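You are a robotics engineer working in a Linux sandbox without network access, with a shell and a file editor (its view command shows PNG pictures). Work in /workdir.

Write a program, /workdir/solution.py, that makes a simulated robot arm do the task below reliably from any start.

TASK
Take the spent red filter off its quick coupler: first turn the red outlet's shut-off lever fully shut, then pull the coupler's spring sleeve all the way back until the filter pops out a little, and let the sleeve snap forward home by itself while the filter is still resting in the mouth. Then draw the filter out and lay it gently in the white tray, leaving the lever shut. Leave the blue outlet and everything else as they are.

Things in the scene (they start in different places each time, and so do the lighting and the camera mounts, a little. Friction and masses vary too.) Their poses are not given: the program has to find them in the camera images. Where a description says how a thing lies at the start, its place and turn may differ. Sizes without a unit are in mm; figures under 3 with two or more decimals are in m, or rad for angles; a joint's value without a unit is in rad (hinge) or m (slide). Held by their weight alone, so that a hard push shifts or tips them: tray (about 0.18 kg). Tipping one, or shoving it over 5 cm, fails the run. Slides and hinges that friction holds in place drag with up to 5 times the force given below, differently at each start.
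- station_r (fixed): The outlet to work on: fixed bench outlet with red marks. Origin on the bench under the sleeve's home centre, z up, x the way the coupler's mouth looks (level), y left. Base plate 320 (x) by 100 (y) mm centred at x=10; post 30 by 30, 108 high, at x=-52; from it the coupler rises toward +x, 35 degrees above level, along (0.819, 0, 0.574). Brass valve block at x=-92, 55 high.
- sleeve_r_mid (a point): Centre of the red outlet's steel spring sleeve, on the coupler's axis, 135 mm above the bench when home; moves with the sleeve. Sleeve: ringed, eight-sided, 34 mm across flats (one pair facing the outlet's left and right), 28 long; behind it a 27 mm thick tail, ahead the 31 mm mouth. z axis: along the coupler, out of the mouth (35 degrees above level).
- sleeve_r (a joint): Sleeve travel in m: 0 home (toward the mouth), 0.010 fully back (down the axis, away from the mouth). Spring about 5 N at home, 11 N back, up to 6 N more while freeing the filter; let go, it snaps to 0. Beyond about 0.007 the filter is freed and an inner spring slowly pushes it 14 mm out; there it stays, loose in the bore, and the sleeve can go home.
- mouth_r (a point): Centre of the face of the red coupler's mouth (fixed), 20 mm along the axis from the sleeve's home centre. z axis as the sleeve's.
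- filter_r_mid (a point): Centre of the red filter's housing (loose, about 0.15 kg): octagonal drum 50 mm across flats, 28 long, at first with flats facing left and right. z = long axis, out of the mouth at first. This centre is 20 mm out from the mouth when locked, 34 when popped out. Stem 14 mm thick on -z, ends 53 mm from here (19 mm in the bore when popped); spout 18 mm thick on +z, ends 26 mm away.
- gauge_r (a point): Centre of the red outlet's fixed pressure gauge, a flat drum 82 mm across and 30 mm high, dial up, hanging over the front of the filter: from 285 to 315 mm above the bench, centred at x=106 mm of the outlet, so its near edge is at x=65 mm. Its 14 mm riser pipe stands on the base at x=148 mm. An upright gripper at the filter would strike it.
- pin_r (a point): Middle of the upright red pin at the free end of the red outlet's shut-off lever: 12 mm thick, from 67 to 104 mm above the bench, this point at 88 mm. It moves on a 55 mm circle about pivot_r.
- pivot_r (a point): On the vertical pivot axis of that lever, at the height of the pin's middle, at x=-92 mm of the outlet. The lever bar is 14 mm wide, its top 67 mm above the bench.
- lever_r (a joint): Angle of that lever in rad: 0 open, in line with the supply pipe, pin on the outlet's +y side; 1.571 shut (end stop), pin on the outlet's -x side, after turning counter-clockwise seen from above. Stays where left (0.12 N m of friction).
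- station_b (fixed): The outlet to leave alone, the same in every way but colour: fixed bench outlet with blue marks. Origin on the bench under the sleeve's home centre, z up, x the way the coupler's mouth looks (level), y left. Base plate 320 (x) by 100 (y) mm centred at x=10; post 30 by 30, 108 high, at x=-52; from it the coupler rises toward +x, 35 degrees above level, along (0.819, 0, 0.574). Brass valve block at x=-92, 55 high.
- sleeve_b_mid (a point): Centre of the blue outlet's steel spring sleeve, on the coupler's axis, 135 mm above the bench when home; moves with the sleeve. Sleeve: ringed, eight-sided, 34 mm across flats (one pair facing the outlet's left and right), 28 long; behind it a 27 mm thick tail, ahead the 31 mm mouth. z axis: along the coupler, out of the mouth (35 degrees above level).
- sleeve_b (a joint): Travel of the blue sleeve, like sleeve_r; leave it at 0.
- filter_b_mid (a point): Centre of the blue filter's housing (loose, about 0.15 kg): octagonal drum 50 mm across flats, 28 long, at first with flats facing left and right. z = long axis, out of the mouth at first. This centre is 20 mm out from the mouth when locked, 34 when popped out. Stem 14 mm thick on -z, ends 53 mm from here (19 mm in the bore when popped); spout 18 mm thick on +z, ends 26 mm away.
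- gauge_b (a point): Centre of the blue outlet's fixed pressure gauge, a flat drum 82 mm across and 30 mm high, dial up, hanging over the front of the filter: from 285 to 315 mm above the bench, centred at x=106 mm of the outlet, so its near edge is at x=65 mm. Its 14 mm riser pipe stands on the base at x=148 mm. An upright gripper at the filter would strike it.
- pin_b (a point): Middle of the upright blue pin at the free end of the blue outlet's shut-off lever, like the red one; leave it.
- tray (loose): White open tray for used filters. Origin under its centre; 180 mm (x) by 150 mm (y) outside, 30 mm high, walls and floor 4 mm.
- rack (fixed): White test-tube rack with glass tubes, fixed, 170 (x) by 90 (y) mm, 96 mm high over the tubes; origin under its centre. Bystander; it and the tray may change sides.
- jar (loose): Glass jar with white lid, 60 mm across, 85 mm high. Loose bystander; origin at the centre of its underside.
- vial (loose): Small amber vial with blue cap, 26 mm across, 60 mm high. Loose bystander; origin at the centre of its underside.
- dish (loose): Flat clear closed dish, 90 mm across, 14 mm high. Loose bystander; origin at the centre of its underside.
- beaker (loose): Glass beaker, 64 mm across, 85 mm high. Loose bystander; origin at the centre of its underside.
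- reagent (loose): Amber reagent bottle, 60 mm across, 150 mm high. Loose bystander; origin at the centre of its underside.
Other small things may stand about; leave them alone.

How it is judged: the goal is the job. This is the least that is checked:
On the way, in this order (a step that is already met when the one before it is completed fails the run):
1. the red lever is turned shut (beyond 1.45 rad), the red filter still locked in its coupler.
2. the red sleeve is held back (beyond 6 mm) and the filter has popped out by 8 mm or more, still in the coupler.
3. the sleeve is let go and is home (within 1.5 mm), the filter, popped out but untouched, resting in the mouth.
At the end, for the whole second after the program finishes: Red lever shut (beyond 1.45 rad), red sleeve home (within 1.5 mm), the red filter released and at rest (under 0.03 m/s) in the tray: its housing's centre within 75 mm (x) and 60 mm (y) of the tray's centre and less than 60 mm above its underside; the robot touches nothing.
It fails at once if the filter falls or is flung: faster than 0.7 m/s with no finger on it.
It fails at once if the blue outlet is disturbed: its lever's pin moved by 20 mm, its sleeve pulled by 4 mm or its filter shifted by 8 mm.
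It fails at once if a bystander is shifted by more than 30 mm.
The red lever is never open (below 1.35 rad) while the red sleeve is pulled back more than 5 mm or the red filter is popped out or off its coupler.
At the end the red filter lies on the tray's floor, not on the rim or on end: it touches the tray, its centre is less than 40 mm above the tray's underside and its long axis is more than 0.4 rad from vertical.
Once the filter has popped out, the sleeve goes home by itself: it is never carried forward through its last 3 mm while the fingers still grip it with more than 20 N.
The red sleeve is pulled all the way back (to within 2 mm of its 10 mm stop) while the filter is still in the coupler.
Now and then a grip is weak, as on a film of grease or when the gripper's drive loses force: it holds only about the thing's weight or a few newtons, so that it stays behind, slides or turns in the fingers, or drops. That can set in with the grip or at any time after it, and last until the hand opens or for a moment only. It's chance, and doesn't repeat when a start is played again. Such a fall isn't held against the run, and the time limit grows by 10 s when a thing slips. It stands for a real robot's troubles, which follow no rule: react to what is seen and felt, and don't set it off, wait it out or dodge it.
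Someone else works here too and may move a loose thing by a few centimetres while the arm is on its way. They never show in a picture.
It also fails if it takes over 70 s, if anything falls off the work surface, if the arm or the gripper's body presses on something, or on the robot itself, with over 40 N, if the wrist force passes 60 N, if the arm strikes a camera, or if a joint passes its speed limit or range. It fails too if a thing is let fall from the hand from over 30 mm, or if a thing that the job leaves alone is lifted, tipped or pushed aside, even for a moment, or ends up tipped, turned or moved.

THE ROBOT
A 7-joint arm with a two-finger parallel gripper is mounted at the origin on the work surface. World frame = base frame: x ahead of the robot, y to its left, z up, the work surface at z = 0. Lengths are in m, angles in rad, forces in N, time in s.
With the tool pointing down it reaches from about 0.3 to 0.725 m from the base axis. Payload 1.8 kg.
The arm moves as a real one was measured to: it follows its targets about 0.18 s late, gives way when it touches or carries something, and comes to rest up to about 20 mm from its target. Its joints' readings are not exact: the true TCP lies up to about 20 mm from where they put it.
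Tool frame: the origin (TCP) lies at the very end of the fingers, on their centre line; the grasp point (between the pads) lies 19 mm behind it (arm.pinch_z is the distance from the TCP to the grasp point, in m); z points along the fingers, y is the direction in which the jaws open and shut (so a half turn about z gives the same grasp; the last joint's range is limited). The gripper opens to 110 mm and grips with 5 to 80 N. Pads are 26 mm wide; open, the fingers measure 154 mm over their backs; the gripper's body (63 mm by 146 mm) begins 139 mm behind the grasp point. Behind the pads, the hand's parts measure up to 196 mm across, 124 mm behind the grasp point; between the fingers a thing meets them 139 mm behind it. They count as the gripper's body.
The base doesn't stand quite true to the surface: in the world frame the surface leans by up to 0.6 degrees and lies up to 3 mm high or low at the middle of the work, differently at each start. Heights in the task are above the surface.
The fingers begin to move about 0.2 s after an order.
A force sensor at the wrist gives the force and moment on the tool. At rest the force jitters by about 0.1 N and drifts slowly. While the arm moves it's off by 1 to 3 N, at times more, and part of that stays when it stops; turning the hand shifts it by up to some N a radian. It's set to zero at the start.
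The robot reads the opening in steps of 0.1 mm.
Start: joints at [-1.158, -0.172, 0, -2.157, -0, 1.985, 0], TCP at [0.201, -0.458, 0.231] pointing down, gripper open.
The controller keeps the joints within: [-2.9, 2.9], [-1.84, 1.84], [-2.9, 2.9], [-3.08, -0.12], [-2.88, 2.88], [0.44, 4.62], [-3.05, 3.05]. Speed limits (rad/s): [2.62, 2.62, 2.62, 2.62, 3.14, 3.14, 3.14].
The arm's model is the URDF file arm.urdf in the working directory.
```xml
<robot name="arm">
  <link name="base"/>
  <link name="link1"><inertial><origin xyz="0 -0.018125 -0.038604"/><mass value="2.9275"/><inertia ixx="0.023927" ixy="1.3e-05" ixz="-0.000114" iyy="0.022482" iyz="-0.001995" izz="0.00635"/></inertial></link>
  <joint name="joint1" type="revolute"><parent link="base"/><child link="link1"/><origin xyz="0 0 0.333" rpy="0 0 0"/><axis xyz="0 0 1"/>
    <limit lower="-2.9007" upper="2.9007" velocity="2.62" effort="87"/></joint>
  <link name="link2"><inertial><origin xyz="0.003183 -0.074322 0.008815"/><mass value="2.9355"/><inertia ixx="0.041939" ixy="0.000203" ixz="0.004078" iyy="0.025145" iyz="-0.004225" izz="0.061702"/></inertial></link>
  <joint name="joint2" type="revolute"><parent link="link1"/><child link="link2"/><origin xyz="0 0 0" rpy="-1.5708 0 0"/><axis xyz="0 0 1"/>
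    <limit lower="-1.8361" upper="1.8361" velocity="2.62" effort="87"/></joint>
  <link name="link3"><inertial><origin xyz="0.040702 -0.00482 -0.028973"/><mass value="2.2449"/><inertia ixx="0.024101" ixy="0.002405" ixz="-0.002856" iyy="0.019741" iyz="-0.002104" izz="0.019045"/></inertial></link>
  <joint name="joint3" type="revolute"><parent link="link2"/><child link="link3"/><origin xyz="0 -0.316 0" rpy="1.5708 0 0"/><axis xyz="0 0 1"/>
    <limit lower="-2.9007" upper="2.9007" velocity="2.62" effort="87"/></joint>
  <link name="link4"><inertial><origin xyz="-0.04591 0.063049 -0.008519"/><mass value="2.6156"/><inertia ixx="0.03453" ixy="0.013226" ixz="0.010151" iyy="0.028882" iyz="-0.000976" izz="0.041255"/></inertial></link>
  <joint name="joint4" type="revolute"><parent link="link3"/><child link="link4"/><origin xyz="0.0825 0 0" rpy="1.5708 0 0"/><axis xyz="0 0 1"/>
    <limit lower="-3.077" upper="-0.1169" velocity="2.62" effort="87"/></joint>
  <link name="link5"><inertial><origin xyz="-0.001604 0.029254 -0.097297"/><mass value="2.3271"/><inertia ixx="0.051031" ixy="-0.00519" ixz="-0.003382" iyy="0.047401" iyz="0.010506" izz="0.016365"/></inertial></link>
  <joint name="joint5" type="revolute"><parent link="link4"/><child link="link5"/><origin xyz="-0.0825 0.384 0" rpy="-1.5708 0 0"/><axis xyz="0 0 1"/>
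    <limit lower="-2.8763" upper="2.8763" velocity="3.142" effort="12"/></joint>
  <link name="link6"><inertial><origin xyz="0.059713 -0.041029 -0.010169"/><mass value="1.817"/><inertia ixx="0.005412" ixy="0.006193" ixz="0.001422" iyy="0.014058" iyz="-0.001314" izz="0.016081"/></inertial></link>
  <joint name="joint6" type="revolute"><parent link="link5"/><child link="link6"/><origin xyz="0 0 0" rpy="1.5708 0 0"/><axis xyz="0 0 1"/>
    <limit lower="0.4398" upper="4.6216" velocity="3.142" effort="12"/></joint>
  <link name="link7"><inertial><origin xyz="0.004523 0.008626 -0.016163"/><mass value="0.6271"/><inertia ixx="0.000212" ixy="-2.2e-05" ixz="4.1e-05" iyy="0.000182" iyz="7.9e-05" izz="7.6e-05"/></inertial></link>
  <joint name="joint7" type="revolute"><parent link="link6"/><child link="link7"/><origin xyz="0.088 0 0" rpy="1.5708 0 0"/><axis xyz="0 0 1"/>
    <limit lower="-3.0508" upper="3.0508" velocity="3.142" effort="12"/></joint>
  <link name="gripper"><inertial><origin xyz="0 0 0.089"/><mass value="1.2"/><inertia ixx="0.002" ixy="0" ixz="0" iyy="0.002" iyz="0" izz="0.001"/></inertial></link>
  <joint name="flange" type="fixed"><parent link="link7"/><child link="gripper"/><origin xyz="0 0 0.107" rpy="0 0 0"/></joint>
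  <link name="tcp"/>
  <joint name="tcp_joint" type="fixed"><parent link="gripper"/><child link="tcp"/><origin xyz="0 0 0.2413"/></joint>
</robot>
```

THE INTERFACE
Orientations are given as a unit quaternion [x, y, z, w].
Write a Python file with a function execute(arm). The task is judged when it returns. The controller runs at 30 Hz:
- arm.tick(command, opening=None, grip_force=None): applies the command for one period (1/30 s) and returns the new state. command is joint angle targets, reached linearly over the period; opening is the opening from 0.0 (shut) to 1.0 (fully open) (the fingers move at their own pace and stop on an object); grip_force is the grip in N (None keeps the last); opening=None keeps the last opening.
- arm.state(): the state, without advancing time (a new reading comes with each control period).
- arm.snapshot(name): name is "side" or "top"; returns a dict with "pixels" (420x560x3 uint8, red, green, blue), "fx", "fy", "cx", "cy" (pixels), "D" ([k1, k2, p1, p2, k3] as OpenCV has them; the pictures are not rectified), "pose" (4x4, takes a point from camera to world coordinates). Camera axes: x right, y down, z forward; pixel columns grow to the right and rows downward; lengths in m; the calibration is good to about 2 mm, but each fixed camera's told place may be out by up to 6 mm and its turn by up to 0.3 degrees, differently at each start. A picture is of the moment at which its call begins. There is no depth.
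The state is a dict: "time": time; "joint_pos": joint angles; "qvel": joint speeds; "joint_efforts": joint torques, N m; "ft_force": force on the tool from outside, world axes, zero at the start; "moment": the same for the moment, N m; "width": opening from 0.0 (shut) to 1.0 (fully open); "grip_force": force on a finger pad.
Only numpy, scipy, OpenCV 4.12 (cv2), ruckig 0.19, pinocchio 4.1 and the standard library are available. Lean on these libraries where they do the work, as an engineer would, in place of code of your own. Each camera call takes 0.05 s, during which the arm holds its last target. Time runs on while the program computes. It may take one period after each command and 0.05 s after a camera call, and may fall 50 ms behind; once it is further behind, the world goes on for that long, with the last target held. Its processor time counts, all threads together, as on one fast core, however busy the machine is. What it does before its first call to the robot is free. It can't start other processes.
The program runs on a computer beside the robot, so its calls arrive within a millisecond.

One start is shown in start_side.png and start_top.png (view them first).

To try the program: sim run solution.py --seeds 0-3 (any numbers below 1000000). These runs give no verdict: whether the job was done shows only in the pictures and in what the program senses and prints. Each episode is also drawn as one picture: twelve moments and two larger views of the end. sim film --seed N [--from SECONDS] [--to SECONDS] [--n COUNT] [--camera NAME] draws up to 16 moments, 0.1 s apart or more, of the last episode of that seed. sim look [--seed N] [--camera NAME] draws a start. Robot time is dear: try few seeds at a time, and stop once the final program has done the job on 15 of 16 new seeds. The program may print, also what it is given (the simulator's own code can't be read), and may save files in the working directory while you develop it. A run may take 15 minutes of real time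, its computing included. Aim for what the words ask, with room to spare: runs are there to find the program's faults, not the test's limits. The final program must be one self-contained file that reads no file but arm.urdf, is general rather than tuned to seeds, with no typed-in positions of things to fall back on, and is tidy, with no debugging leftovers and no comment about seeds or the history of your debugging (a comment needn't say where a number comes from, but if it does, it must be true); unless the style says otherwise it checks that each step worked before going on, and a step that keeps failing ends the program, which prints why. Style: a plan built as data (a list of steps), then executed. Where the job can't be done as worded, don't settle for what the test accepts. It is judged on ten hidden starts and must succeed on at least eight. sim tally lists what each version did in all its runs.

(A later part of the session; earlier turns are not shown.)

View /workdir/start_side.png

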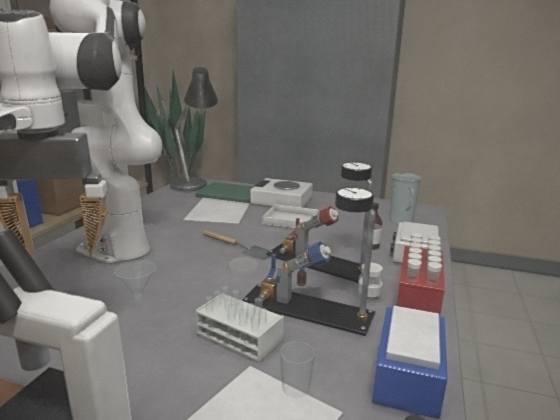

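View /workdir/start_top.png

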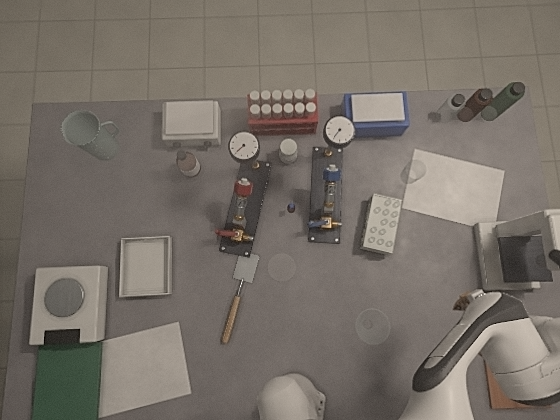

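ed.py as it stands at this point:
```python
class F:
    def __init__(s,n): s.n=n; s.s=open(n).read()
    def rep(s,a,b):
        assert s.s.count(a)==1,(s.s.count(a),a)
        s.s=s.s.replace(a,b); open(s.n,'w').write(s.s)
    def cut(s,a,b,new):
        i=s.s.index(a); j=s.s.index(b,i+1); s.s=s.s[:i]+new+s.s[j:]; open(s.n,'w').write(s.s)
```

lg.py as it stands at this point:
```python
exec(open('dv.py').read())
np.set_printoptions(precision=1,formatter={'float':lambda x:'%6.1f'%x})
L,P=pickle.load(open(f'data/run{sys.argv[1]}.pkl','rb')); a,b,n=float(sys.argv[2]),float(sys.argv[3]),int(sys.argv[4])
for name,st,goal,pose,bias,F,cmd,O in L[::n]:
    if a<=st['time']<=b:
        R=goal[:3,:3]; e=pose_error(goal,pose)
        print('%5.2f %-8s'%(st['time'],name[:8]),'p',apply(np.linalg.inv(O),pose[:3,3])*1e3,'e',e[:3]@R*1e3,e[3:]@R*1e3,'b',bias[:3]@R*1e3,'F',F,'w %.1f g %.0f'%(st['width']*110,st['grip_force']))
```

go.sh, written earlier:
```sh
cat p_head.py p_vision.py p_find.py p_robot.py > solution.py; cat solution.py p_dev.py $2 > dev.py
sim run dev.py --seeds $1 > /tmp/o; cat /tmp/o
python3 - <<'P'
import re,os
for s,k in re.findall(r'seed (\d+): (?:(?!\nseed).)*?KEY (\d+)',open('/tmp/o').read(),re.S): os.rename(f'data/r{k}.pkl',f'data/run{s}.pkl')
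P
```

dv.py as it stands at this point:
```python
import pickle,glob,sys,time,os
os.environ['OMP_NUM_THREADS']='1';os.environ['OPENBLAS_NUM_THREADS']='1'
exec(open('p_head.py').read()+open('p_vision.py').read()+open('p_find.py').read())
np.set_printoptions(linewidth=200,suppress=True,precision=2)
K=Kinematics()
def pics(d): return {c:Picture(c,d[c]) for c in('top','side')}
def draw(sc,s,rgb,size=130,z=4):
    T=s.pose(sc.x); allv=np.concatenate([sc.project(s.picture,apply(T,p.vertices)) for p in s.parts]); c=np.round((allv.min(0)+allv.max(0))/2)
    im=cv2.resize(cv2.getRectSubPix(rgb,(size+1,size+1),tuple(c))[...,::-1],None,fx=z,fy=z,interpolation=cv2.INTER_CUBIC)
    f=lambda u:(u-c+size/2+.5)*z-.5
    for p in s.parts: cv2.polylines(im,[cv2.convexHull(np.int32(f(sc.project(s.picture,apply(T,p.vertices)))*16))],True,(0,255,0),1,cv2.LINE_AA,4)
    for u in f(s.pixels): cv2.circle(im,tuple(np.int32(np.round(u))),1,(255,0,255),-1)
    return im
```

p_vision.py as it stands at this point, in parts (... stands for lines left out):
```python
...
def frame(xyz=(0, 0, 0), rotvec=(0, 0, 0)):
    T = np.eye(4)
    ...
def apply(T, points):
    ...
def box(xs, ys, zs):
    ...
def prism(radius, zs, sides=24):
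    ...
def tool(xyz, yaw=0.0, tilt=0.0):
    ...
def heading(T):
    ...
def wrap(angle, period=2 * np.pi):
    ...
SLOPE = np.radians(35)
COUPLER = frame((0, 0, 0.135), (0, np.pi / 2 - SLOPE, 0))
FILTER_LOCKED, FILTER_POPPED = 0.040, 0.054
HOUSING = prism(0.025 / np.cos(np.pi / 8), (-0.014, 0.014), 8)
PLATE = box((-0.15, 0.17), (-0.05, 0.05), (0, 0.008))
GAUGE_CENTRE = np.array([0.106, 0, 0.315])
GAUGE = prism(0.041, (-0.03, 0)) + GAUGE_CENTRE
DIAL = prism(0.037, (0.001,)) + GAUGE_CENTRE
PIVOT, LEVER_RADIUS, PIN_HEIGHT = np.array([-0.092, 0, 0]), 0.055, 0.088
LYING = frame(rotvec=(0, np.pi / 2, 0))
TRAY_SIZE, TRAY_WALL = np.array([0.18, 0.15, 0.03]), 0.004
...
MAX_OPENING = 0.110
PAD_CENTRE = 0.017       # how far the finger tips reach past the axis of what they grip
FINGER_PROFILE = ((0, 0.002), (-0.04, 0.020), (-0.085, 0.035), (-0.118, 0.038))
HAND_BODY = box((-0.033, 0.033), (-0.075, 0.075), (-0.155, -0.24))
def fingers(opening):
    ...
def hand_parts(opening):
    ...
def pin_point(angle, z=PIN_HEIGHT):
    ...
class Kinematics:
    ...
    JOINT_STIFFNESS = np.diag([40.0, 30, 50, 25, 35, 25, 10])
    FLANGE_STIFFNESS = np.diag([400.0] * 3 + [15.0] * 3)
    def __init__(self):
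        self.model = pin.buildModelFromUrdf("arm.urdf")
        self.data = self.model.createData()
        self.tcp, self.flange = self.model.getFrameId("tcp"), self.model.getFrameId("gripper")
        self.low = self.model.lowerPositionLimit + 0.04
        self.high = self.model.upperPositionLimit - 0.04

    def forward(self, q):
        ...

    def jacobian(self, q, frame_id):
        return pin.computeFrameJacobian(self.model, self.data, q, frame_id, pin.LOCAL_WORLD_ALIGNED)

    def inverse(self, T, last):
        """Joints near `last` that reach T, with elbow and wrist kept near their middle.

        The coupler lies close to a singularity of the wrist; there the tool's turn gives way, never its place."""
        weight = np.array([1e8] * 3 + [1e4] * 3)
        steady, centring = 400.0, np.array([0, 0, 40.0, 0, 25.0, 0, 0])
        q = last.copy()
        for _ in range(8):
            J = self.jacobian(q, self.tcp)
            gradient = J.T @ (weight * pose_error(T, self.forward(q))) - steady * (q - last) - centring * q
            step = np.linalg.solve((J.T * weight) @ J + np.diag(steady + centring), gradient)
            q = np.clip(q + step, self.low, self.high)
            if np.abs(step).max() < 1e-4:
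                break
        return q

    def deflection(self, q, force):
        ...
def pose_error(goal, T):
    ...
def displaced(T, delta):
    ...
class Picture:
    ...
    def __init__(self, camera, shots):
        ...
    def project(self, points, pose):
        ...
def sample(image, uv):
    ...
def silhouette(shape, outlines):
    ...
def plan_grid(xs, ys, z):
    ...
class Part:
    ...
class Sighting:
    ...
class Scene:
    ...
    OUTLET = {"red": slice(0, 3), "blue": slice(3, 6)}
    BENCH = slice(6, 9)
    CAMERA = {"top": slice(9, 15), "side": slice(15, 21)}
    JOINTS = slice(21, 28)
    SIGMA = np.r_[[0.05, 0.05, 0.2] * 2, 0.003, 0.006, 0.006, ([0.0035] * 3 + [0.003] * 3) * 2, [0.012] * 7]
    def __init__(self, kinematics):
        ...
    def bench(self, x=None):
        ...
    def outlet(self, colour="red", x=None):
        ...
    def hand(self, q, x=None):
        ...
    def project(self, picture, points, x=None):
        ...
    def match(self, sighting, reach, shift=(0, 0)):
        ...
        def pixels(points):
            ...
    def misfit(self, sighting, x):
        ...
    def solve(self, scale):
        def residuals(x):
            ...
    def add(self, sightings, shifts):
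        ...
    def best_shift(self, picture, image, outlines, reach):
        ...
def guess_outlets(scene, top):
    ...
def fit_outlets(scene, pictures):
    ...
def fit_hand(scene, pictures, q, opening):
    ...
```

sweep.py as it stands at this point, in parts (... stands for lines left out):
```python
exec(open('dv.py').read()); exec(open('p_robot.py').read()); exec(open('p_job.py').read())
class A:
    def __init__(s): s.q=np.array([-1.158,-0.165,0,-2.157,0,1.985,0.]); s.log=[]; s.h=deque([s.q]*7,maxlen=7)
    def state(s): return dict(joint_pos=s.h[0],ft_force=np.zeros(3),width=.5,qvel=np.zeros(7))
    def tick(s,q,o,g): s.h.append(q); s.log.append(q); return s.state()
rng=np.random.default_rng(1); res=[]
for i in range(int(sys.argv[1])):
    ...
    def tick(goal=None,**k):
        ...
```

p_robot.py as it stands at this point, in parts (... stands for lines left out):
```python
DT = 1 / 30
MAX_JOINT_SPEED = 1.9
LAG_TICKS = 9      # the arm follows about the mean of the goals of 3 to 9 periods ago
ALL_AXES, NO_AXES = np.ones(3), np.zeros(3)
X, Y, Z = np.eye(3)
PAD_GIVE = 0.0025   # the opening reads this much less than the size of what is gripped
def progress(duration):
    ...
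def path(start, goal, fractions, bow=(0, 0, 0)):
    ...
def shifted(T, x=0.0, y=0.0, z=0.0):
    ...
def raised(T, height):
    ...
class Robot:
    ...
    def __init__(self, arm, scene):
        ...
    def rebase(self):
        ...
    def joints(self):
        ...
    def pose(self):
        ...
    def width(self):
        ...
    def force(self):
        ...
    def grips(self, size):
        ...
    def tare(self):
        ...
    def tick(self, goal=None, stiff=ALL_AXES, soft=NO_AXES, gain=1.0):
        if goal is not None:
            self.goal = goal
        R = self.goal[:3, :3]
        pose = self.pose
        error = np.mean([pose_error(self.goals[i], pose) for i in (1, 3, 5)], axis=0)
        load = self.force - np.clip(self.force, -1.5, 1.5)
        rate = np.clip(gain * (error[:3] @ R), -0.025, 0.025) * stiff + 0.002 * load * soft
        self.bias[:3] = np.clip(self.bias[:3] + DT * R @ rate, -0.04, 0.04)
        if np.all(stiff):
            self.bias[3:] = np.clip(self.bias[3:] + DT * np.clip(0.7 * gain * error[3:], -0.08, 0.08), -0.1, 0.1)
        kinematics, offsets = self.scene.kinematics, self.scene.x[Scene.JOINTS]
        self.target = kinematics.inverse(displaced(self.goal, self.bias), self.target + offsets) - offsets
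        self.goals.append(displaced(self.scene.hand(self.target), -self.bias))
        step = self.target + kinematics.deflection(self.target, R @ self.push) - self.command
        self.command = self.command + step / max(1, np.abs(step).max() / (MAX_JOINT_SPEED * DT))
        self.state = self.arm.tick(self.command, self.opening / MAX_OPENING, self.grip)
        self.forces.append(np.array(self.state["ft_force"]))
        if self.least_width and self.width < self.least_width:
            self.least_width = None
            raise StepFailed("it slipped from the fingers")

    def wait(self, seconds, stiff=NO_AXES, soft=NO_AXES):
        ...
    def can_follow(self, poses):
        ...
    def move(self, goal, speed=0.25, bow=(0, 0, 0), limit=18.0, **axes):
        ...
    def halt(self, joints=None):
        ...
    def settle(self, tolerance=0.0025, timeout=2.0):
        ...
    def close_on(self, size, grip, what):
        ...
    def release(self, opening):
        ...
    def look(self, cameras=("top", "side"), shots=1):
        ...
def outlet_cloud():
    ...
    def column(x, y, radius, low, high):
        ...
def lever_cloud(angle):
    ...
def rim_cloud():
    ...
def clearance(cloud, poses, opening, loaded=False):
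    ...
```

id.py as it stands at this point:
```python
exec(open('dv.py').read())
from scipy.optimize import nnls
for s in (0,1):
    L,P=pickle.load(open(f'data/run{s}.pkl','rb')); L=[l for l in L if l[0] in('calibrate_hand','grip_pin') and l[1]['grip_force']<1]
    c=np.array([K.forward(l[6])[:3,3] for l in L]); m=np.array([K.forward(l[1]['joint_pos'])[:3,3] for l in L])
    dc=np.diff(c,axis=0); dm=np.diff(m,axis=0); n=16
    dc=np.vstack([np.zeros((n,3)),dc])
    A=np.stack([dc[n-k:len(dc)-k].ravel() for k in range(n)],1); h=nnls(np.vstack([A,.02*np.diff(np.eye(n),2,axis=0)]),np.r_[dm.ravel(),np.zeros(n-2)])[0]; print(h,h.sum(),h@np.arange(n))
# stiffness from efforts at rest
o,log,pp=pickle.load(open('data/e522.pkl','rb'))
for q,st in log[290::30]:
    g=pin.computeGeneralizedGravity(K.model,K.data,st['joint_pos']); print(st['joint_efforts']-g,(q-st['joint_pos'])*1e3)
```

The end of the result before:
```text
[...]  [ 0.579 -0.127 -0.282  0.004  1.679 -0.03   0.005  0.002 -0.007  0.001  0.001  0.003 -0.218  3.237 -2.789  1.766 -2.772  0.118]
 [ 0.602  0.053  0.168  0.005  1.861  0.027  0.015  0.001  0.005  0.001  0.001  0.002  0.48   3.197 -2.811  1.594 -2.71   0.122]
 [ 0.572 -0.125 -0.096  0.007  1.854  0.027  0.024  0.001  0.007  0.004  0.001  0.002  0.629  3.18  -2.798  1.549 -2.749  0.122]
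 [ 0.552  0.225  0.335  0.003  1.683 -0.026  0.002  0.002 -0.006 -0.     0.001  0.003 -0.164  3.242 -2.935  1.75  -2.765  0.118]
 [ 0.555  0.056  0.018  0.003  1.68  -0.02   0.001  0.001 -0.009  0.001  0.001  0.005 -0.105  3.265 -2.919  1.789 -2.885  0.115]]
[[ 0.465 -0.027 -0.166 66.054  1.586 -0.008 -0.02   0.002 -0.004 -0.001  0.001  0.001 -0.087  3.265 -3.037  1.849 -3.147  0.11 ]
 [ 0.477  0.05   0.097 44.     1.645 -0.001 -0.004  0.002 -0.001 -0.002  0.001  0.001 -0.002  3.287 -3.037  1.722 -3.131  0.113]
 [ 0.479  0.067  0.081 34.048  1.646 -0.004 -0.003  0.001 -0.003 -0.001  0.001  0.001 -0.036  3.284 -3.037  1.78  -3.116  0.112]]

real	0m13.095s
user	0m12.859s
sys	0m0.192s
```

```bash
cd /workdir; python3 - <<'E'
from ed import F
f=F('p_vision.py')
f.cut("            gradient = J.T @","            if np.abs(step)",'''            excess = q - np.clip(q, self.low, self.high)
            wall = 1e6 * (excess != 0)
            gradient = J.T @ (weight * pose_error(T, self.forward(q))) - steady * (q - last) - centring * q
            step = np.linalg.solve((J.T * weight) @ J + np.diag(steady + centring + wall), gradient - wall * excess)
            q += step
''')
f.rep("there the tool's turn gives way, never its place.","there, as at a joint's limit, the tool's\n        turn gives way and its place doesn't.")
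f.rep("+ 0.04\n","+ 0.06\n"); f.rep("upperPositionLimit - 0.04","upperPositionLimit - 0.06")
f=F('p_robot.py')
f.rep("        step = self.target + kinematics.deflection(self.target, R @ self.push) - self.command\n","        wanted = self.target + kinematics.deflection(self.target, R @ self.push)\n        step = np.clip(wanted, kinematics.low - 0.04, kinematics.high + 0.04) - self.command\n")
E
python3 sweep.py 60; bash go.sh 7,13,0,8 | grep -v -e route -e drawn -e KEY -e leave_pin -e calibrate -e survey -e ' tray \['
```

```text
x y yaw poserr speed | sleeve rot | filter rot | draw drift q5 q6 q4min q7max q4pull dq
[ 0.465 -0.247 -0.65   0.001  1.356 -0.033 -0.005  0.001 -0.009 -0.002  0.001  0.001 -1.114  2.915 -3.018  1.262 -3.133  0.094]
[ 0.64   0.235  0.638  3.792  1.9    0.027  0.027  0.002  0.007  0.009  0.001  0.005  1.118  3.291 -2.549  2.189 -2.424  0.133]
[[ 0.566  0.17   0.193  0.006  1.663 -0.033  0.018  0.002 -0.007  0.002  0.001  0.003 -0.471  3.202 -2.913  1.805 -2.752  0.12 ]
 [ 0.579 -0.127 -0.282  0.004  1.679 -0.03   0.005  0.002 -0.007  0.001  0.001  0.003 -0.218  3.237 -2.789  1.766 -2.772  0.118]
 [ 0.602  0.053  0.168  0.005  1.861  0.027  0.015  0.001  0.005  0.001  0.001  0.002  0.48   3.197 -2.811  1.594 -2.71   0.122]
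 [ 0.552  0.225  0.335  0.003  1.683 -0.026  0.002  0.002 -0.006 -0.     0.001  0.003 -0.164  3.242 -2.935  1.75  -2.765  0.118]
 [ 0.555  0.056  0.018  0.003  1.68  -0.02   0.001  0.001 -0.009  0.001  0.001  0.005 -0.105  3.265 -2.919  1.789 -2.885  0.115]
 [ 0.568 -0.106 -0.354  0.009  1.611 -0.019  0.027  0.002 -0.008  0.006  0.001  0.003 -0.841  3.142 -2.821  1.888 -2.74   0.124]]
[[ 0.595 -0.11   0.181  3.792  1.9   -0.001  0.009  0.001  0.002  0.007  0.001  0.001  1.118  2.929 -2.679  1.393 -2.589  0.127]
 [ 0.61  -0.219 -0.2    1.906  1.9    0.008  0.01   0.002  0.005  0.002  0.001  0.001  0.748  3.119 -2.611  1.522 -2.544  0.131]
 [ 0.605  0.232  0.479  1.251  1.9    0.011  0.009  0.002  0.004  0.001  0.001  0.002  0.617  3.148 -2.838  1.557 -2.562  0.128]]
seed 7: ran (46.94 s, 2.94 s of it while the program computed)
  peaks (forces smoothed over 0.04 s; joint_speed as a share of its limit): {'wrist_N': 24.78, 'joint_speed': 0.53}
  printed:
          hand [0.97 1.  ] [ -7.39   0.29 -10.36]
          hand [0.97] [-2.08 -0.32  1.1 ]
     11.5 grip_pin        tcp [-100.87   54.83   76.15] F [-0.15  0.27 -1.21] w 9.3 lever 0.16
     14.9 turn_lever      tcp [-150.06   -3.1    75.45] F [ 0.41 -0.21 -1.64] w 9.3 lever 1.63
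          hand [0.94 0.98] [ 0.26  0.04 -0.15]
     22.8 grip_sleeve     tcp [  6.97  -1.65 119.2 ] F [0.68 0.87 1.88] w 31.2 lever 1.63
          seat 53 t 25.0
     25.2 pull_sleeve     tcp [ -2.98  -1.7  111.43] F [24.59 -0.77  1.97] w 31.2 lever 1.63
     26.7 let_sleeve_go   tcp [ -7.46  -2.83 104.82] F [-0.1  -0.14  0.03] w 85.0 lever 1.63
          seat 53 t 26.7
          seat 53 t 26.7
     29.7 grip_filter     tcp [ 55.92  -1.   151.5 ] F [-0.05  0.25 -0.58] w 47.6 lever 1.63
          seat 87 t 31.4
     32.3 draw_filter     tcp [ 65.22  -1.21 223.91] F [-0.89 -0.25  1.38] w 47.6 lever 1.63
     36.7 carry           tcp [-174.15  405.15  209.7 ] F [-0.02  0.15 -0.35] w 47.6 lever 1.63
          touch height 7.0
     41.9 lay_down        tcp [-171.55  402.96   75.94] F [ 0.16 -0.08 -2.11] w 70.0 lever 1.63
          lying: in tray frame [12.13  6.73 24.96] [1.   0.01] outlet frame [-181.09  403.3    24.96]
     45.5 check_result    tcp [-252.3  -392.47  225.51] F [ 0.53 -0.31 -1.63] w 70.0 lever 1.63
    Done: the lever is shut and the red filter lies in the tray.
seed 13: ran (46.68 s, 2.08 s of it while the program computed)
  peaks (forces smoothed over 0.04 s; joint_speed as a share of its limit): {'wrist_N': 24.64, 'joint_speed': 0.52}; upsets: ['tray was moved 32 mm at 34.1 s']
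  printed:
          hand [0.97 1.  ] [-5.18  0.82 -6.99]
          hand [0.97] [-1.69  0.57  0.97]
     10.6 grip_pin        tcp [-110.43   53.9    76.64] F [-0.24  1.28 -2.12] w 9.3 lever 0.34
     14.0 turn_lever      tcp [-150.12   -1.52   75.92] F [ 1.12  0.21 -1.57] w 9.3 lever 1.60
          hand [0.97 0.91] [-0.1  -0.46 -0.81]
     21.8 grip_sleeve     tcp [  7.67  -1.54 119.71] F [0.75 0.21 2.62] w 31.3 lever 1.60
          seat 50 t 23.9
     24.1 pull_sleeve     tcp [ -2.2   -1.57 111.96] F [24.39  0.6   1.07] w 31.3 lever 1.60
     25.6 let_sleeve_go   tcp [ -6.57  -2.45 106.18] F [-0.2   0.11  0.07] w 85.0 lever 1.60
          seat 53 t 25.6
          seat 53 t 25.6
     29.2 grip_filter     tcp [ 55.9   -0.54 151.24] F [-0.09  0.39 -0.43] w 47.5 lever 1.60
          seat 85 t 30.9
     31.8 draw_filter     tcp [ 65.11  -0.08 223.67] F [-0.88 -0.49  1.67] w 47.5 lever 1.60
     36.2 carry           tcp [-222.98  528.76  206.26] F [-0.04 -0.07 -0.17] w 47.5 lever 1.60
          touch height 7.1
     41.4 lay_down        tcp [-229.42  494.29   77.05] F [-0.21  0.07 -2.49] w 70.0 lever 1.60
          lying: in tray frame [12.36  3.46 25.  ] [ 1.   -0.01] outlet frame [-235.79  491.33   25.  ]
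     45.3 check_result    tcp [-189.9  -360.2   219.44] F [-0.39  0.   -1.9 ] w 70.0 lever 1.60
    Done: the lever is shut and the red filter lies in the tray.
seed 0: ran (54.46 s, 2.26 s of it while the program computed)
  peaks (forces smoothed over 0.04 s; joint_speed as a share of its limit): {'wrist_N': 25.14, 'joint_speed': 0.55}
  printed:
          hand [0.91 0.99] [-1.91 -4.92 -7.45]
          hand [0.82] [-3.92  0.98  0.69]
     12.1 grip_pin        tcp [-110.33   52.41   77.56] F [-0.04  0.22 -0.69] w 9.2 lever 0.34
     15.4 turn_lever      tcp [-149.56   -2.17   77.21] F [ 0.02 -0.22 -1.69] w 9.2 lever 1.61
          hand [0.94 0.98] [0.24 0.78 0.75]
     23.1 grip_sleeve     tcp [  6.21  -2.03 118.32] F [0.   0.75 0.31] w 31.2 lever 1.61
          seat 53 t 25.4
     25.6 pull_sleeve     tcp [ -2.92  -2.31 111.54] F [24.84 -0.18  1.68] w 31.2 lever 1.61
     27.2 let_sleeve_go   tcp [ -7.1   -2.03 105.22] F [-0.32  0.09  0.12] w 85.0 lever 1.61
          seat 52 t 27.2
          seat 52 t 27.2
     30.0 grip_filter     tcp [ 55.35  -1.48 151.32] F [-0.24  1.01 -0.37] w 48.9 lever 1.61
    Could not grip the filter: the grip on the filter is weak.
          seat 52 t 32.1
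     32.3 take_stock      tcp [ -8.67   3.93 207.1 ] F [-0.04  0.19 -0.95] w 85.0 lever 1.61
          seat 52 t 32.1
     37.0 grip_filter     tcp [ 57.21  -0.72 153.34] F [ 0.83  1.   -1.82] w 46.9 lever 1.61
          seat 80 t 38.6
     40.1 draw_filter     tcp [ 65.69   9.53 228.83] F [-1.01 -0.28  0.81] w 46.9 lever 1.61
     45.0 carry           tcp [  -6.18 -500.62  212.01] F [-0.22  0.7  -0.3 ] w 46.9 lever 1.61
          touch height 6.0
     50.2 lay_down        tcp [  -4.84 -495.57   74.27] F [ 0.01  0.04 -2.77] w 70.0 lever 1.61
          lying: in tray frame [14.29  6.7  25.02] [1.   0.09] outlet frame [ -11.   -485.82   25.02]
     53.1 check_result    tcp [-192.74 -684.46  229.96] F [ 0.15 -1.53 -1.67] w 70.0 lever 1.61
    Done: the lever is shut and the red filter lies in the tray.
seed 8: ran (47.64 s, 2.21 s of it while the program computed)
  peaks (forces smoothed over 0.04 s; joint_speed as a share of its limit): {'wrist_N': 24.65, 'joint_speed': 0.54}; upsets: ['tray was moved 16 mm at 10.1 s']
  printed:
          hand [0.95 0.9 ] [-4.62 -4.94 -9.03]
          hand [0.96] [ 0.54 -0.6   0.15]
     12.0 grip_pin        tcp [-95.27  56.08  76.47] F [ 0.19  0.5  -1.27] w 9.2 lever 0.06
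     15.6 turn_lever      tcp [-151.99   -2.75   76.46] F [ 0.97  0.2  -1.96] w 9.2 lever 1.62
          hand [0.95 0.98] [0.21 0.09 0.31]
     23.1 grip_sleeve     tcp [  7.58  -0.52 119.78] F [0.81 0.06 3.35] w 31.3 lever 1.62
          seat 53 t 25.3
     25.4 pull_sleeve     tcp [ -2.31  -0.57 112.01] F [24.32  0.46 -3.77] w 31.3 lever 1.62
     26.9 let_sleeve_go   tcp [ -6.98  -1.31 108.02] F [-0.22 -0.26  0.06] w 85.0 lever 1.62
          seat 53 t 26.9
          seat 53 t 26.9
     30.9 grip_filter     tcp [ 55.86  -0.07 151.02] F [0.18 0.23 0.02] w 47.6 lever 1.62
          seat 85 t 32.6
     33.6 draw_filter     tcp [ 64.95   0.07 223.87] F [ 0.37 -0.65  0.55] w 47.6 lever 1.62
     37.2 carry           tcp [-123.48  202.24  208.86] F [-0.21  0.37  0.74] w 47.6 lever 1.62
          touch height 2.7
     42.5 lay_down        tcp [-116.2   195.98   70.81] F [ 0.59  0.6  -2.32] w 70.0 lever 1.62
          lying: in tray frame [11.08  0.68 25.  ] [ 1.   -0.02] outlet frame [-125.3   195.26   25.  ]
     46.3 check_result    tcp [-438.57 -539.1   219.81] F [-0.1   0.58 -1.94] w 70.0 lever 1.62
    Done: the lever is shut and the red filter lies in the tray.
4 run
```

```bash
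cd /workdir; python3 lg.py 0 2 12 8; echo; python3 lg.py 0 16.5 23 8; echo;  python3 lg.py 0 28.8 39 6
```

```text
 2.05 calibrat p [-128.4 -466.7  219.6] e [ -41.1  -72.8   -3.1] [  37.5  153.2 -120.7] b [  -7.0   -6.9   -4.1] F [   1.2   -0.6   -0.5] w 110.0 g 0
 2.32 calibrat p [-111.7 -328.7  213.9] e [ -14.2  -74.2    1.1] [  60.8  142.8 -101.7] b [  -5.6   -7.1   -5.6] F [  -0.2   -1.4   -0.8] w 110.0 g 0
 2.58 calibrat p [ -91.9 -203.0  219.6] e [  -1.9  -75.1   15.3] [  74.4   70.5  -94.9] b [  -3.1   -6.9   -4.4] F [  -1.0   -0.3   -0.8] w 110.0 g 0
 2.85 calibrat p [ -71.2  -98.0  219.9] e [   2.1  -59.9   19.3] [  48.6  -20.4  -66.7] b [  -2.1   -7.8   -1.2] F [  -0.6   -0.5   -0.4] w 110.0 g 0
 3.12 calibrat p [ -59.8  -28.9  208.5] e [   6.4  -25.8    9.1] [  27.5  -37.4   -9.3] b [  -1.4  -10.5    2.0] F [  -0.9   -1.1    0.3] w 110.0 g 0
 3.38 calibrat p [ -51.9    1.0  198.0] e [   6.3    1.0   -3.6] [  17.9  -16.6   19.6] b [  -0.3  -11.6    2.7] F [  -1.0   -0.0    0.3] w 110.0 g 0
 3.65 calibrat p [ -48.9    4.0  197.2] e [   4.4    4.0   -5.9] [  12.0   -7.7   20.5] b [  -0.3  -11.6    2.7] F [  -0.9    0.4    0.1] w 110.0 g 0
 3.92 calibrat p [ -49.0    5.8  198.3] e [   3.8    5.8   -5.0] [   6.5  -12.3   20.9] b [  -0.3  -11.6    2.7] F [  -0.9    0.4    0.2] w 110.0 g 0
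 4.18 calibrat p [ -49.0    6.8  198.2] e [   3.9    6.8   -5.1] [   2.2  -13.8   20.9] b [  -0.3  -11.6    2.7] F [  -1.0    0.4   -0.0] w 110.0 g 0
 4.45 calibrat p [ -49.1    7.4  197.7] e [   4.3    7.4   -5.5] [  -1.2  -13.9   20.9] b [  -0.3  -11.6    2.7] F [  -0.9    0.3    0.1] w 110.0 g 0
 4.72 calibrat p [ -49.2    8.2  197.4] e [   4.5    8.2   -5.7] [  -4.4  -14.3   20.8] b [  -0.3  -11.6    2.7] F [  -0.9    0.6   -0.2] w 110.0 g 0
 4.98 calibrat p [ -49.1    8.9  197.4] e [   4.5    8.9   -5.7] [  -7.1  -14.6   20.8] b [  -0.3  -11.6    2.7] F [  -0.9    0.3    0.1] w 110.0 g 0
 5.25 calibrat p [ -49.1    9.5  197.3] e [   4.5    9.5   -5.8] [  -9.3  -14.7   20.7] b [  -0.3  -11.6    2.7] F [  -0.8    0.7   -0.2] w 110.0 g 0
 5.52 calibrat p [ -49.1   10.0  197.2] e [   4.5   10.0   -5.9] [ -11.0  -14.9   20.7] b [  -0.3  -11.6    2.7] F [  -0.8    0.6   -0.1] w 110.0 g 0
 6.11 grip_pin p [ -50.3    5.3  189.8] e [   2.2    8.4   -5.4] [ -22.6  -29.1   49.2] b [   0.5   -8.9    1.0] F [  -0.9    0.3   -0.0] w 95.9 g 0
 6.38 grip_pin p [ -52.8    1.3  190.3] e [ -10.2   -2.4   -2.2] [ -54.4  -89.8  165.3] b [  -0.3   -7.1   -0.8] F [  -0.7    1.0    0.3] w 50.4 g 0
 6.64 grip_pin p [ -66.3    7.9  186.2] e [ -18.8   -4.0    5.2] [ -84.3 -123.3  227.9] b [  -3.1   -6.7   -1.6] F [  -0.2    0.9   -0.0] w 50.0 g 0
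 6.91 grip_pin p [ -82.6   25.7  174.5] e [ -15.8    2.7    8.4] [ -94.1 -112.8  232.4] b [  -5.9   -5.5   -0.7] F [  -0.5    0.2   -1.0] w 50.0 g 0
 7.17 grip_pin p [ -95.4   41.3  157.6] e [ -10.4    7.1    3.7] [ -70.2  -75.2  180.2] b [  -7.3   -3.4    0.0] F [  -0.7   -0.1   -0.9] w 50.0 g 0
 7.44 grip_pin p [-103.2   51.1  145.1] e [  -3.0    6.4   -5.0] [ -21.1  -21.2   54.7] b [  -7.8   -1.7   -0.8] F [  -0.4   -0.3    0.2] w 50.0 g 0
 7.71 grip_pin p [-106.9   54.2  143.4] e [   1.1    4.0   -6.6] [  -1.0   -1.8   -0.7] b [  -7.8    0.4   -3.9] F [   0.0   -0.0    0.0] w 50.0 g 0
 7.97 grip_pin p [-109.2   56.5  145.0] e [   4.0    2.6   -5.0] [   3.5    3.2   -7.6] b [  -7.8    0.4   -3.9] F [  -0.0   -0.1   -0.1] w 50.0 g 0
 8.24 grip_pin p [-109.9   57.3  145.2] e [   5.0    2.2   -4.8] [   5.3    7.4   -9.4] b [  -7.8    0.4   -3.9] F [   0.0   -0.2   -0.2] w 50.0 g 0
 8.51 grip_pin p [-110.5   57.9  145.2] e [   5.8    1.9   -4.8] [   6.4   10.3  -10.4] b [  -7.8    0.4   -3.9] F [   0.0   -0.2   -0.1] w 50.0 g 0
 8.78 grip_pin p [-110.9   58.4  145.3] e [   6.4    1.6   -4.7] [   7.1   12.3  -11.0] b [  -6.9    0.7   -4.5] F [   0.2   -0.4   -0.0] w 50.0 g 0
 9.04 grip_pin p [-111.3   57.9  145.3] e [   6.1    1.1   -4.7] [   9.5   12.9  -12.0] b [  -4.4    1.3   -6.4] F [   0.1   -0.1   -0.1] w 50.0 g 0
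 9.64 grip_pin p [-114.0   57.6  146.2] e [   5.9    1.0   -1.0] [  11.4   13.7  -12.6] b [  -3.0    1.6   -7.4] F [   0.0   -0.1    0.0] w 50.0 g 0
 9.91 grip_pin p [-113.8   56.5  145.7] e [   4.9   -0.0   18.6] [  14.4   10.6  -11.5] b [  -1.5    1.9   -7.8] F [  -0.4   -0.2   -0.5] w 50.0 g 0
10.18 grip_pin p [-117.1   51.0  129.0] e [   1.1   -5.9   27.4] [  28.2    1.7  -11.1] b [  -0.7    1.2   -5.4] F [  -0.6   -0.0   -0.2] w 50.0 g 0
10.44 grip_pin p [-115.7   50.3   98.6] e [   0.3   -5.5   17.3] [  26.1   -0.2  -10.8] b [  -0.6   -0.3   -2.9] F [  -0.8    0.3   -0.1] w 50.0 g 0
10.71 grip_pin p [-114.4   50.2   78.8] e [  -0.1   -4.4    0.8] [  25.8   -2.0  -10.3] b [  -0.6   -1.7   -2.1] F [   0.1   -0.1    0.1] w 50.0 g 0
10.97 grip_pin p [-112.2   51.5   77.3] e [   0.2   -1.8   -0.7] [  19.5   -1.8   -8.1] b [  -0.6   -3.2   -2.4] F [   0.0   -0.1    0.0] w 50.0 g 0
11.24 grip_pin p [-111.2   52.0   77.5] e [   0.4   -0.7   -0.5] [  16.1   -1.6   -6.9] b [  -0.6   -3.2   -2.4] F [  -0.1    0.2    0.1] w 50.0 g 0
11.51 grip_pin p [-110.3   52.4   77.5] e [   0.5    0.2   -0.5] [  13.1   -1.3   -6.0] b [  -0.6   -3.2   -2.4] F [   0.1    0.0   -0.2] w 9.8 g 8
11.78 grip_pin p [-110.3   52.4   77.6] e [   0.5    0.2   -0.4] [  13.1   -1.3   -6.0] b [  -0.6   -3.2   -2.4] F [   0.0    0.2   -0.6] w 9.2 g 20

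16.57 leave_pi p [-149.4   -1.0   90.4] e [  -0.1   -0.4  -51.5] [   6.4    7.4    2.7] b [   0.3   -0.0   -2.7] F [  -1.6    0.4    1.7] w 50.0 g 0
16.84 grip_sle p [-145.8    2.8  143.9] e [  -3.8    4.2  -11.8] [  -2.4    2.5    3.9] b [  -0.2    0.5   -7.4] F [  -0.4   -0.2   -1.7] w 50.0 g 0
17.11 grip_sle p [-143.5    2.8  161.4] e [  21.4    4.4    3.5] [ -17.4  124.8   10.0] b [  -0.1    1.8   -7.5] F [  -1.2    0.3   -0.8] w 76.2 g 0
17.38 grip_sle p [-102.8    3.0  167.4] e [  32.8    3.7   10.4] [  -5.0  218.4   16.2] b [   1.8    2.8   -6.2] F [  -1.1    0.6    0.1] w 80.0 g 0
17.64 grip_sle p [ -54.3    5.6  175.9] e [  17.2    5.6    9.2] [  -5.6  124.4   11.1] b [   2.9    4.2   -5.2] F [  -0.9   -0.9    0.0] w 80.0 g 0
17.91 grip_sle p [ -38.7   -1.4  173.9] e [   6.4   -1.4   -0.9] [   7.1   27.9    8.4] b [   3.8    5.2   -4.7] F [  -1.6    0.0    0.3] w 80.0 g 0
18.70 grip_sle p [ -36.1   -3.2  177.4] e [   2.8   -3.2    0.0] [  10.0   14.8    6.3] b [   4.0    5.0   -4.8] F [   0.1    0.2    0.0] w 80.0 g 0
18.97 grip_sle p [ -35.5   -2.9  177.8] e [   2.0   -2.9    6.8] [   7.8   13.6    4.8] b [   4.7    4.2   -4.8] F [  -0.1   -0.1    0.2] w 80.0 g 0
19.23 grip_sle p [ -27.8   -5.2  175.9] e [  -3.3   -5.2   23.9] [   4.3   -6.6    4.9] b [   4.7    3.3   -3.7] F [  -0.1    0.0   -1.1] w 80.0 g 0
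19.50 grip_sle p [ -15.5   -9.0  154.7] e [  -1.5   -9.0   24.8] [   6.5  -14.1    5.4] b [   3.7    1.5   -1.1] F [  -0.1    0.1   -0.2] w 80.0 g 0
19.77 grip_sle p [  -3.9  -11.0  128.6] e [   3.9  -11.0   12.8] [  12.0   -3.2    5.8] b [   4.1   -1.4    0.8] F [  -0.1    0.3    0.0] w 80.0 g 0
20.03 grip_sle p [   5.0   -6.6  116.7] e [   3.4   -6.6   -0.9] [   9.9    9.0    2.0] b [   5.6   -4.7    1.4] F [   0.1    0.1    0.6] w 80.0 g 0
20.30 grip_sle p [   8.1   -0.6  117.1] e [   0.6   -0.6   -2.3] [   2.0    9.0    1.3] b [   6.9   -6.6    0.3] F [   0.2    0.1    0.0] w 80.0 g 0
20.57 grip_sle p [   9.5    1.0  119.0] e [  -1.6    1.0   -1.5] [  -2.0    4.8    1.4] b [   6.9   -6.6    0.3] F [   0.2    0.1    0.2] w 80.0 g 0
20.83 grip_sle p [   9.2    1.9  119.2] e [  -1.5    1.9   -1.2] [  -6.8    4.7    0.9] b [   6.4   -6.2   -0.1] F [   0.2    0.2   -0.0] w 80.0 g 0
21.10 grip_sle p [   8.3    3.2  119.3] e [  -0.8    3.2   -0.7] [ -13.1    6.9   -0.1] b [   5.8   -4.9   -0.6] F [   0.1    0.1    0.1] w 80.0 g 0
21.37 grip_sle p [   7.8    4.3  119.7] e [  -0.6    4.3    0.0] [ -18.7    8.5   -0.7] b [   5.4   -2.9   -0.8] F [   0.2   -0.1    0.1] w 80.0 g 0
21.63 grip_sle p [   7.1    2.5  119.2] e [   0.2    2.5    0.0] [ -14.2   10.2   -0.7] b [   5.3   -0.9   -0.8] F [   0.2   -0.0    0.3] w 80.0 g 0
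21.90 grip_sle p [   6.4    1.1  119.0] e [   1.0    1.1    0.2] [ -10.3   10.7   -0.6] b [   5.3   -0.9   -0.8] F [   0.3   -0.2   -0.0] w 80.0 g 0
22.17 grip_sle p [   6.0    0.8  118.9] e [   1.3    0.8    0.3] [ -10.0   11.0   -0.6] b [   5.3   -0.9   -0.8] F [  -0.1    0.0    0.1] w 80.0 g 0
22.43 grip_sle p [   6.0    0.9  118.8] e [   1.4    0.9    0.3] [ -10.0   11.4   -0.7] b [   5.3   -0.9   -0.8] F [  -0.0   -0.1    0.1] w 54.1 g 0
22.70 grip_sle p [   6.2   -2.0  118.4] e [   1.4   -2.0   -0.2] [  -2.0   12.0   -1.6] b [   5.3   -0.9   -0.8] F [  -0.8    1.2   -0.6] w 31.2 g 60
22.97 grip_sle p [   6.2   -2.0  118.3] e [   1.5   -2.0   -0.2] [  -3.9   12.3   -2.1] b [   5.3   -0.9   -0.8] F [  -0.1    0.8    0.2] w 31.2 g 60

28.91 grip_fil p [  55.7    0.2  152.6] e [  -1.7    0.2   -0.5] [ -10.0    0.9   -3.8] b [   6.1    0.1   -0.5] F [  -0.0    0.1   -0.1] w 85.0 g 0
29.11 grip_fil p [  55.0    0.9  151.5] e [  -0.5    0.9   -1.0] [ -10.3    3.1   -2.5] b [   6.1    0.1   -0.5] F [   0.0    0.2   -0.0] w 85.0 g 0
29.31 grip_fil p [  54.9    0.9  151.6] e [  -0.5    0.9   -0.9] [ -10.5    3.4   -2.7] b [   6.1    0.1   -0.5] F [  -0.0    0.2   -0.1] w 70.9 g 0
29.51 grip_fil p [  55.3   -0.8  151.4] e [  -0.7   -0.8   -1.2] [  -6.3    4.3   -3.1] b [   6.1    0.1   -0.5] F [  -0.1    0.8   -0.9] w 49.1 g 8
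29.71 grip_fil p [  55.4   -1.5  151.3] e [  -0.7   -1.5   -1.4] [  -4.9    4.7   -3.6] b [   6.1    0.1   -0.5] F [  -0.4    1.0   -0.6] w 48.9 g 10
29.91 grip_fil p [  55.4   -1.5  151.3] e [  -0.7   -1.5   -1.4] [  -5.0    4.8   -3.8] b [   6.1    0.1   -0.5] F [  -0.3    0.8   -0.3] w 48.9 g 10
30.11 take_sto p [  55.4   -1.5  151.3] e [  -0.7   -1.5   -1.4] [  -5.1    4.9   -3.9] b [   6.1    0.1   -0.5] F [  -0.2    1.0   -0.3] w 48.9 g 10
30.31 take_sto p [  55.3   -1.5  151.3] e [  -0.7   -1.5   -1.4] [  -5.1    5.0   -4.1] b [   6.1    0.1   -0.5] F [  -0.1    0.9   -0.3] w 48.9 g 10
30.51 take_sto p [  55.3   -1.5  151.2] e [   0.2   -0.0   -0.1] [   0.1    0.4   -0.0] b [   0.0    0.0    0.0] F [   0.4    1.1   -0.5] w 48.9 g 10
30.71 take_sto p [  55.2   -1.6  150.9] e [   0.3   -0.1   -0.3] [   0.2    0.8   -0.1] b [   0.0    0.0    0.0] F [   0.5    1.0   -0.6] w 48.9 g 10
30.91 take_sto p [  55.2   -1.6  150.7] e [   0.5   -0.1   -0.4] [   0.3    1.2   -0.0] b [   0.0    0.0    0.0] F [   0.0    0.1   -0.1] w 63.2 g 0
31.11 take_sto p [  54.7   -1.7  149.3] e [   1.6   -0.2   -1.5] [   0.8    3.7    0.1] b [   0.1   -0.0   -0.1] F [  -0.1    0.2   -0.1] w 84.7 g 0
31.31 take_sto p [  54.5   -1.6  148.9] e [  -2.2   -0.5  -14.7] [  -0.4    6.4   -3.9] b [   0.5   -0.1   -0.4] F [   0.1    0.0    0.3] w 85.0 g 0
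31.51 take_sto p [  48.4    5.7  151.2] e [  -7.4    6.3  -37.7] [ -13.3   19.2   -8.5] b [   0.6    0.3   -1.8] F [   0.4    0.0    0.4] w 85.0 g 0
31.71 take_sto p [  28.3   11.7  166.8] e [  -8.5   11.8  -40.8] [ -11.7   24.6   -4.6] b [   0.6    2.2   -5.3] F [  -0.1   -0.4    0.6] w 85.0 g 0
31.91 take_sto p [   4.2   11.2  191.7] e [  -6.0   11.2  -15.9] [  -4.3   10.5   -1.0] b [   0.1    4.7   -8.3] F [  -0.5   -0.6   -0.7] w 85.0 g 0
32.11 take_sto p [  -7.8    5.0  206.5] e [  -4.6    5.0    3.1] [  -5.2   -8.5   -2.4] b [  -0.0    5.1   -8.6] F [  -0.1   -0.2   -0.9] w 85.0 g 0
32.66 grip_fil p [ -12.2    0.6  204.2] e [   0.7    0.6    5.0] [  -4.5   -3.5   -3.8] b [  -0.1    5.3   -7.9] F [   0.3    0.3    1.3] w 85.0 g 0
32.86 grip_fil p [ -11.8   -0.7  203.8] e [   4.0   -0.7   15.4] [  -2.8   -1.9   -3.7] b [  -0.0    5.4   -7.1] F [   0.2    0.2    0.9] w 85.0 g 0
33.06 grip_fil p [  -7.2   -7.4  198.2] e [   9.5   -7.4   27.7] [  10.0    2.0   -8.9] b [   0.4    4.7   -5.5] F [   0.1    0.2    0.5] w 85.0 g 0
33.26 grip_fil p [   5.6  -11.2  184.5] e [  13.2  -11.2   29.4] [   9.8    3.1    3.1] b [   1.6    2.9   -3.0] F [   0.6   -0.1    1.6] w 85.0 g 0
33.46 grip_fil p [  24.4  -12.9  169.9] e [  11.7  -12.9   24.4] [  11.7    6.7   17.1] b [   3.2    0.5   -0.7] F [   0.2    0.2    1.0] w 85.0 g 0
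33.66 grip_fil p [  41.6  -10.4  156.6] e [   7.5  -10.4   10.5] [  12.2   13.4   17.0] b [   4.5   -2.0    0.9] F [   0.9    0.1    1.5] w 85.0 g 0
33.86 grip_fil p [  50.3   -5.6  148.1] e [   5.3   -5.6   -1.2] [  10.0   21.9   14.0] b [   6.2   -4.4    1.4] F [   1.1    0.6    1.6] w 85.0 g 0
34.06 grip_fil p [  54.0   -1.8  147.9] e [   2.4   -1.8   -3.4] [   7.3   19.2   11.1] b [   7.9   -5.9    0.4] F [   0.5    0.5    1.2] w 85.0 g 0
34.26 grip_fil p [  55.7   -0.3  150.3] e [  -0.4   -0.3   -2.4] [   5.2   13.1    7.9] b [   8.3   -6.4   -0.8] F [   0.3    0.6    1.1] w 85.0 g 0
34.46 grip_fil p [  55.8    0.4  151.1] e [  -1.0    0.4   -1.8] [   2.8   11.4    5.8] b [   8.3   -6.4   -0.8] F [   0.3    0.5    1.2] w 85.0 g 0
34.66 grip_fil p [  55.9    0.8  151.6] e [  -1.3    0.8   -1.4] [   1.0   10.2    5.3] b [   8.3   -6.4   -0.8] F [   0.2    0.4    1.0] w 85.0 g 0
34.86 grip_fil p [  55.9    1.1  152.0] e [  -1.6    1.1   -1.1] [  -0.4    9.3    5.1] b [   8.3   -6.4   -0.8] F [   0.3    0.2    1.1] w 85.0 g 0
35.06 grip_fil p [  55.9    1.3  152.4] e [  -1.8    1.3   -0.9] [  -1.7    8.6    5.0] b [   8.3   -6.4   -0.8] F [   0.3    0.4    1.3] w 85.0 g 0
35.26 grip_fil p [  55.9    1.6  152.6] e [  -1.9    1.6   -0.7] [  -2.7    8.0    4.9] b [   8.0   -6.2   -0.9] F [   0.3    0.5    1.3] w 85.0 g 0
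35.46 grip_fil p [  55.9    1.7  152.8] e [  -2.1    1.7   -0.5] [  -3.5    7.5    4.2] b [   7.3   -5.5   -1.2] F [   0.2    0.5    1.2] w 85.0 g 0
35.66 grip_fil p [  56.0    1.8  153.0] e [  -2.2    1.8   -0.4] [  -4.0    7.0    3.0] b [   6.2   -4.6   -1.4] F [   0.3    0.5    1.2] w 85.0 g 0
35.86 grip_fil p [  56.0    1.8  153.1] e [  -2.3    1.8   -0.3] [  -4.2    6.5    1.7] b [   5.4   -4.0   -1.5] F [   0.0    0.4    1.2] w 85.0 g 0
36.06 grip_fil p [  56.1    1.8  153.2] e [  -2.3    1.8   -0.3] [  -4.4    6.1    1.2] b [   5.4   -4.0   -1.5] F [   0.1    0.2   -0.1] w 85.0 g 0
36.26 grip_fil p [  56.1    1.9  153.2] e [  -2.4    1.9   -0.2] [  -4.5    6.0    1.1] b [   5.4   -4.0   -1.5] F [   0.1    0.1   -0.2] w 59.2 g 0
36.46 grip_fil p [  57.2   -0.7  153.3] e [  -3.4   -0.7   -0.8] [  -1.0    5.6   -1.1] b [   5.4   -3.9   -1.5] F [   1.7    0.8   -1.2] w 49.2 g 8
36.66 grip_fil p [  57.2   -0.7  153.3] e [  -3.4   -0.7   -0.8] [  -1.0    5.6   -1.0] b [   5.4   -3.9   -1.5] F [   0.7    1.1   -1.7] w 46.9 g 50
36.86 grip_fil p [  57.2   -0.7  153.3] e [  -3.4   -0.7   -0.8] [  -1.0    5.6   -1.0] b [   5.4   -3.9   -1.5] F [   0.8    1.0   -1.8] w 46.9 g 50
37.06 draw_fil p [  57.2   -0.7  153.3] e [  -3.3   -0.7   -0.8] [  -1.0    5.6   -1.1] b [   4.8   -3.9   -1.6] F [   0.8    0.9   -1.7] w 46.9 g 50
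37.26 draw_fil p [  57.2   -0.7  153.3] e [  -0.5   -0.7   -0.8] [  -1.0    5.5   -0.7] b [   3.4   -3.9   -1.7] F [   0.9    1.1   -1.8] w 46.9 g 50
37.46 draw_fil p [  57.2   -0.7  153.4] e [   6.6   -0.7   -0.8] [  -1.3    5.6   -1.1] b [   2.7   -3.9   -1.8] F [   0.0    0.8   -1.6] w 46.9 g 50
37.66 draw_fil p [  57.4   -0.8  153.6] e [  14.7   -0.8   -0.7] [  -2.2    6.0   -2.7] b [   4.0   -3.9   -1.8] F [  -2.7    0.6   -1.2] w 46.9 g 50
37.86 draw_fil p [  62.4   -1.0  157.0] e [  16.8   -1.0   -0.8] [  -4.5    3.0  -11.9] b [   7.9   -3.9   -1.8] F [  -1.9   -0.0    1.3] w 46.9 g 50
38.06 draw_fil p [  74.3   -0.4  164.6] e [   7.9   -0.4   -1.4] [ -10.4   -0.8  -18.2] b [  11.0   -3.9   -1.8] F [  -1.1   -0.1    1.4] w 46.9 g 50
38.26 draw_fil p [  82.4    1.4  169.3] e [  -0.5    1.4   -2.2] [ -16.1   -2.0  -19.6] b [  11.5   -3.9   -1.8] F [  -0.8   -0.1    1.3] w 46.9 g 50
38.46 draw_fil p [  83.7    2.9  169.2] e [  -1.5    2.9   -3.0] [ -18.2   -0.4  -19.1] b [  11.2   -3.9   -1.7] F [  -0.7   -0.1    1.5] w 46.9 g 50
38.82 draw_fil p [  83.1    3.7  168.6] e [  -0.3    3.7   -3.2] [ -19.0    0.7  -17.9] b [  11.0   -3.5   -2.1] F [  -1.0   -0.2    1.7] w 46.9 g 50
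```

```bash
cd /workdir; cat > id3.py <<'E'
exec(open('dv.py').read())
for s in (0,7,8,13,2,4,11):
    L,P=pickle.load(open(f'data/run{s}.pkl','rb')); L=[l for l in L if l[1]['grip_force']==0]
    V=np.array([l[1]['qvel'] for l in L]); Tq=np.array([l[1]['joint_efforts']-pin.computeGeneralizedGravity(K.model,K.data,l[1]['joint_pos']) for l in L]); acc=np.gradient(V,axis=0)*30
    o=[]
    for j in range(7):
        m=(abs(V[:,j])>.015)&(abs(acc).max(1)<.8)&(abs(V).max(1)<.6)
        o.append(np.linalg.lstsq(np.c_[np.sign(V[m,j]),V[m,j],np.ones(m.sum())],Tq[m,j],rcond=None)[0])
    print(s,*np.array(o).T)
E
python3 id3.py
```

```text
0 [0.64 1.09 1.05 1.08 0.7  0.84 0.45] [ 0.45  0.83 -0.89 -1.64  0.09  0.16 -0.02] [-0.02 -1.77 -0.18  0.54  0.11  0.08  0.  ]
7 [0.76 1.08 0.85 0.9  0.77 0.87 0.46] [ 0.22  1.02 -1.66  0.08  0.05  0.13 -0.09] [-0.09 -2.13 -0.24  0.59  0.09  0.11 -0.  ]
8 [0.74 0.9  0.8  0.95 0.72 0.82 0.46] [ 0.13  0.38 -0.76 -0.38  0.03  0.36 -0.01] [ 0.02 -1.69 -0.14  0.66  0.06  0.1  -0.  ]
13 [0.79 1.24 0.81 0.95 0.72 0.85 0.46] [ 0.05  1.01 -0.93  0.06 -0.03  0.18 -0.15] [ 0.06 -2.05 -0.01  0.66  0.03  0.11 -0.  ]
2 [1.34 1.27 0.59 0.79 0.74 0.87 0.45] [-0.86  1.48  7.8   1.7   0.09  0.06  0.03] [ 0.29 -2.33 -0.1   0.69  0.14  0.03 -0.  ]
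4 [0.6  0.92 0.88 0.74 0.77 0.83 0.46] [-2.08  4.06 -1.56  0.86 -0.55  0.21 -0.17] [ 0.22 -2.14  0.17  0.61  0.15  0.06 -0.  ]
11 [0.53 1.21 0.06 0.84 0.71 0.89 0.45] [-1.48  1.46 27.72  1.99 -0.12 -0.09 -0.04] [ 0.53 -2.39 -0.25  0.62 -0.03 -0.03 -0.01]
```

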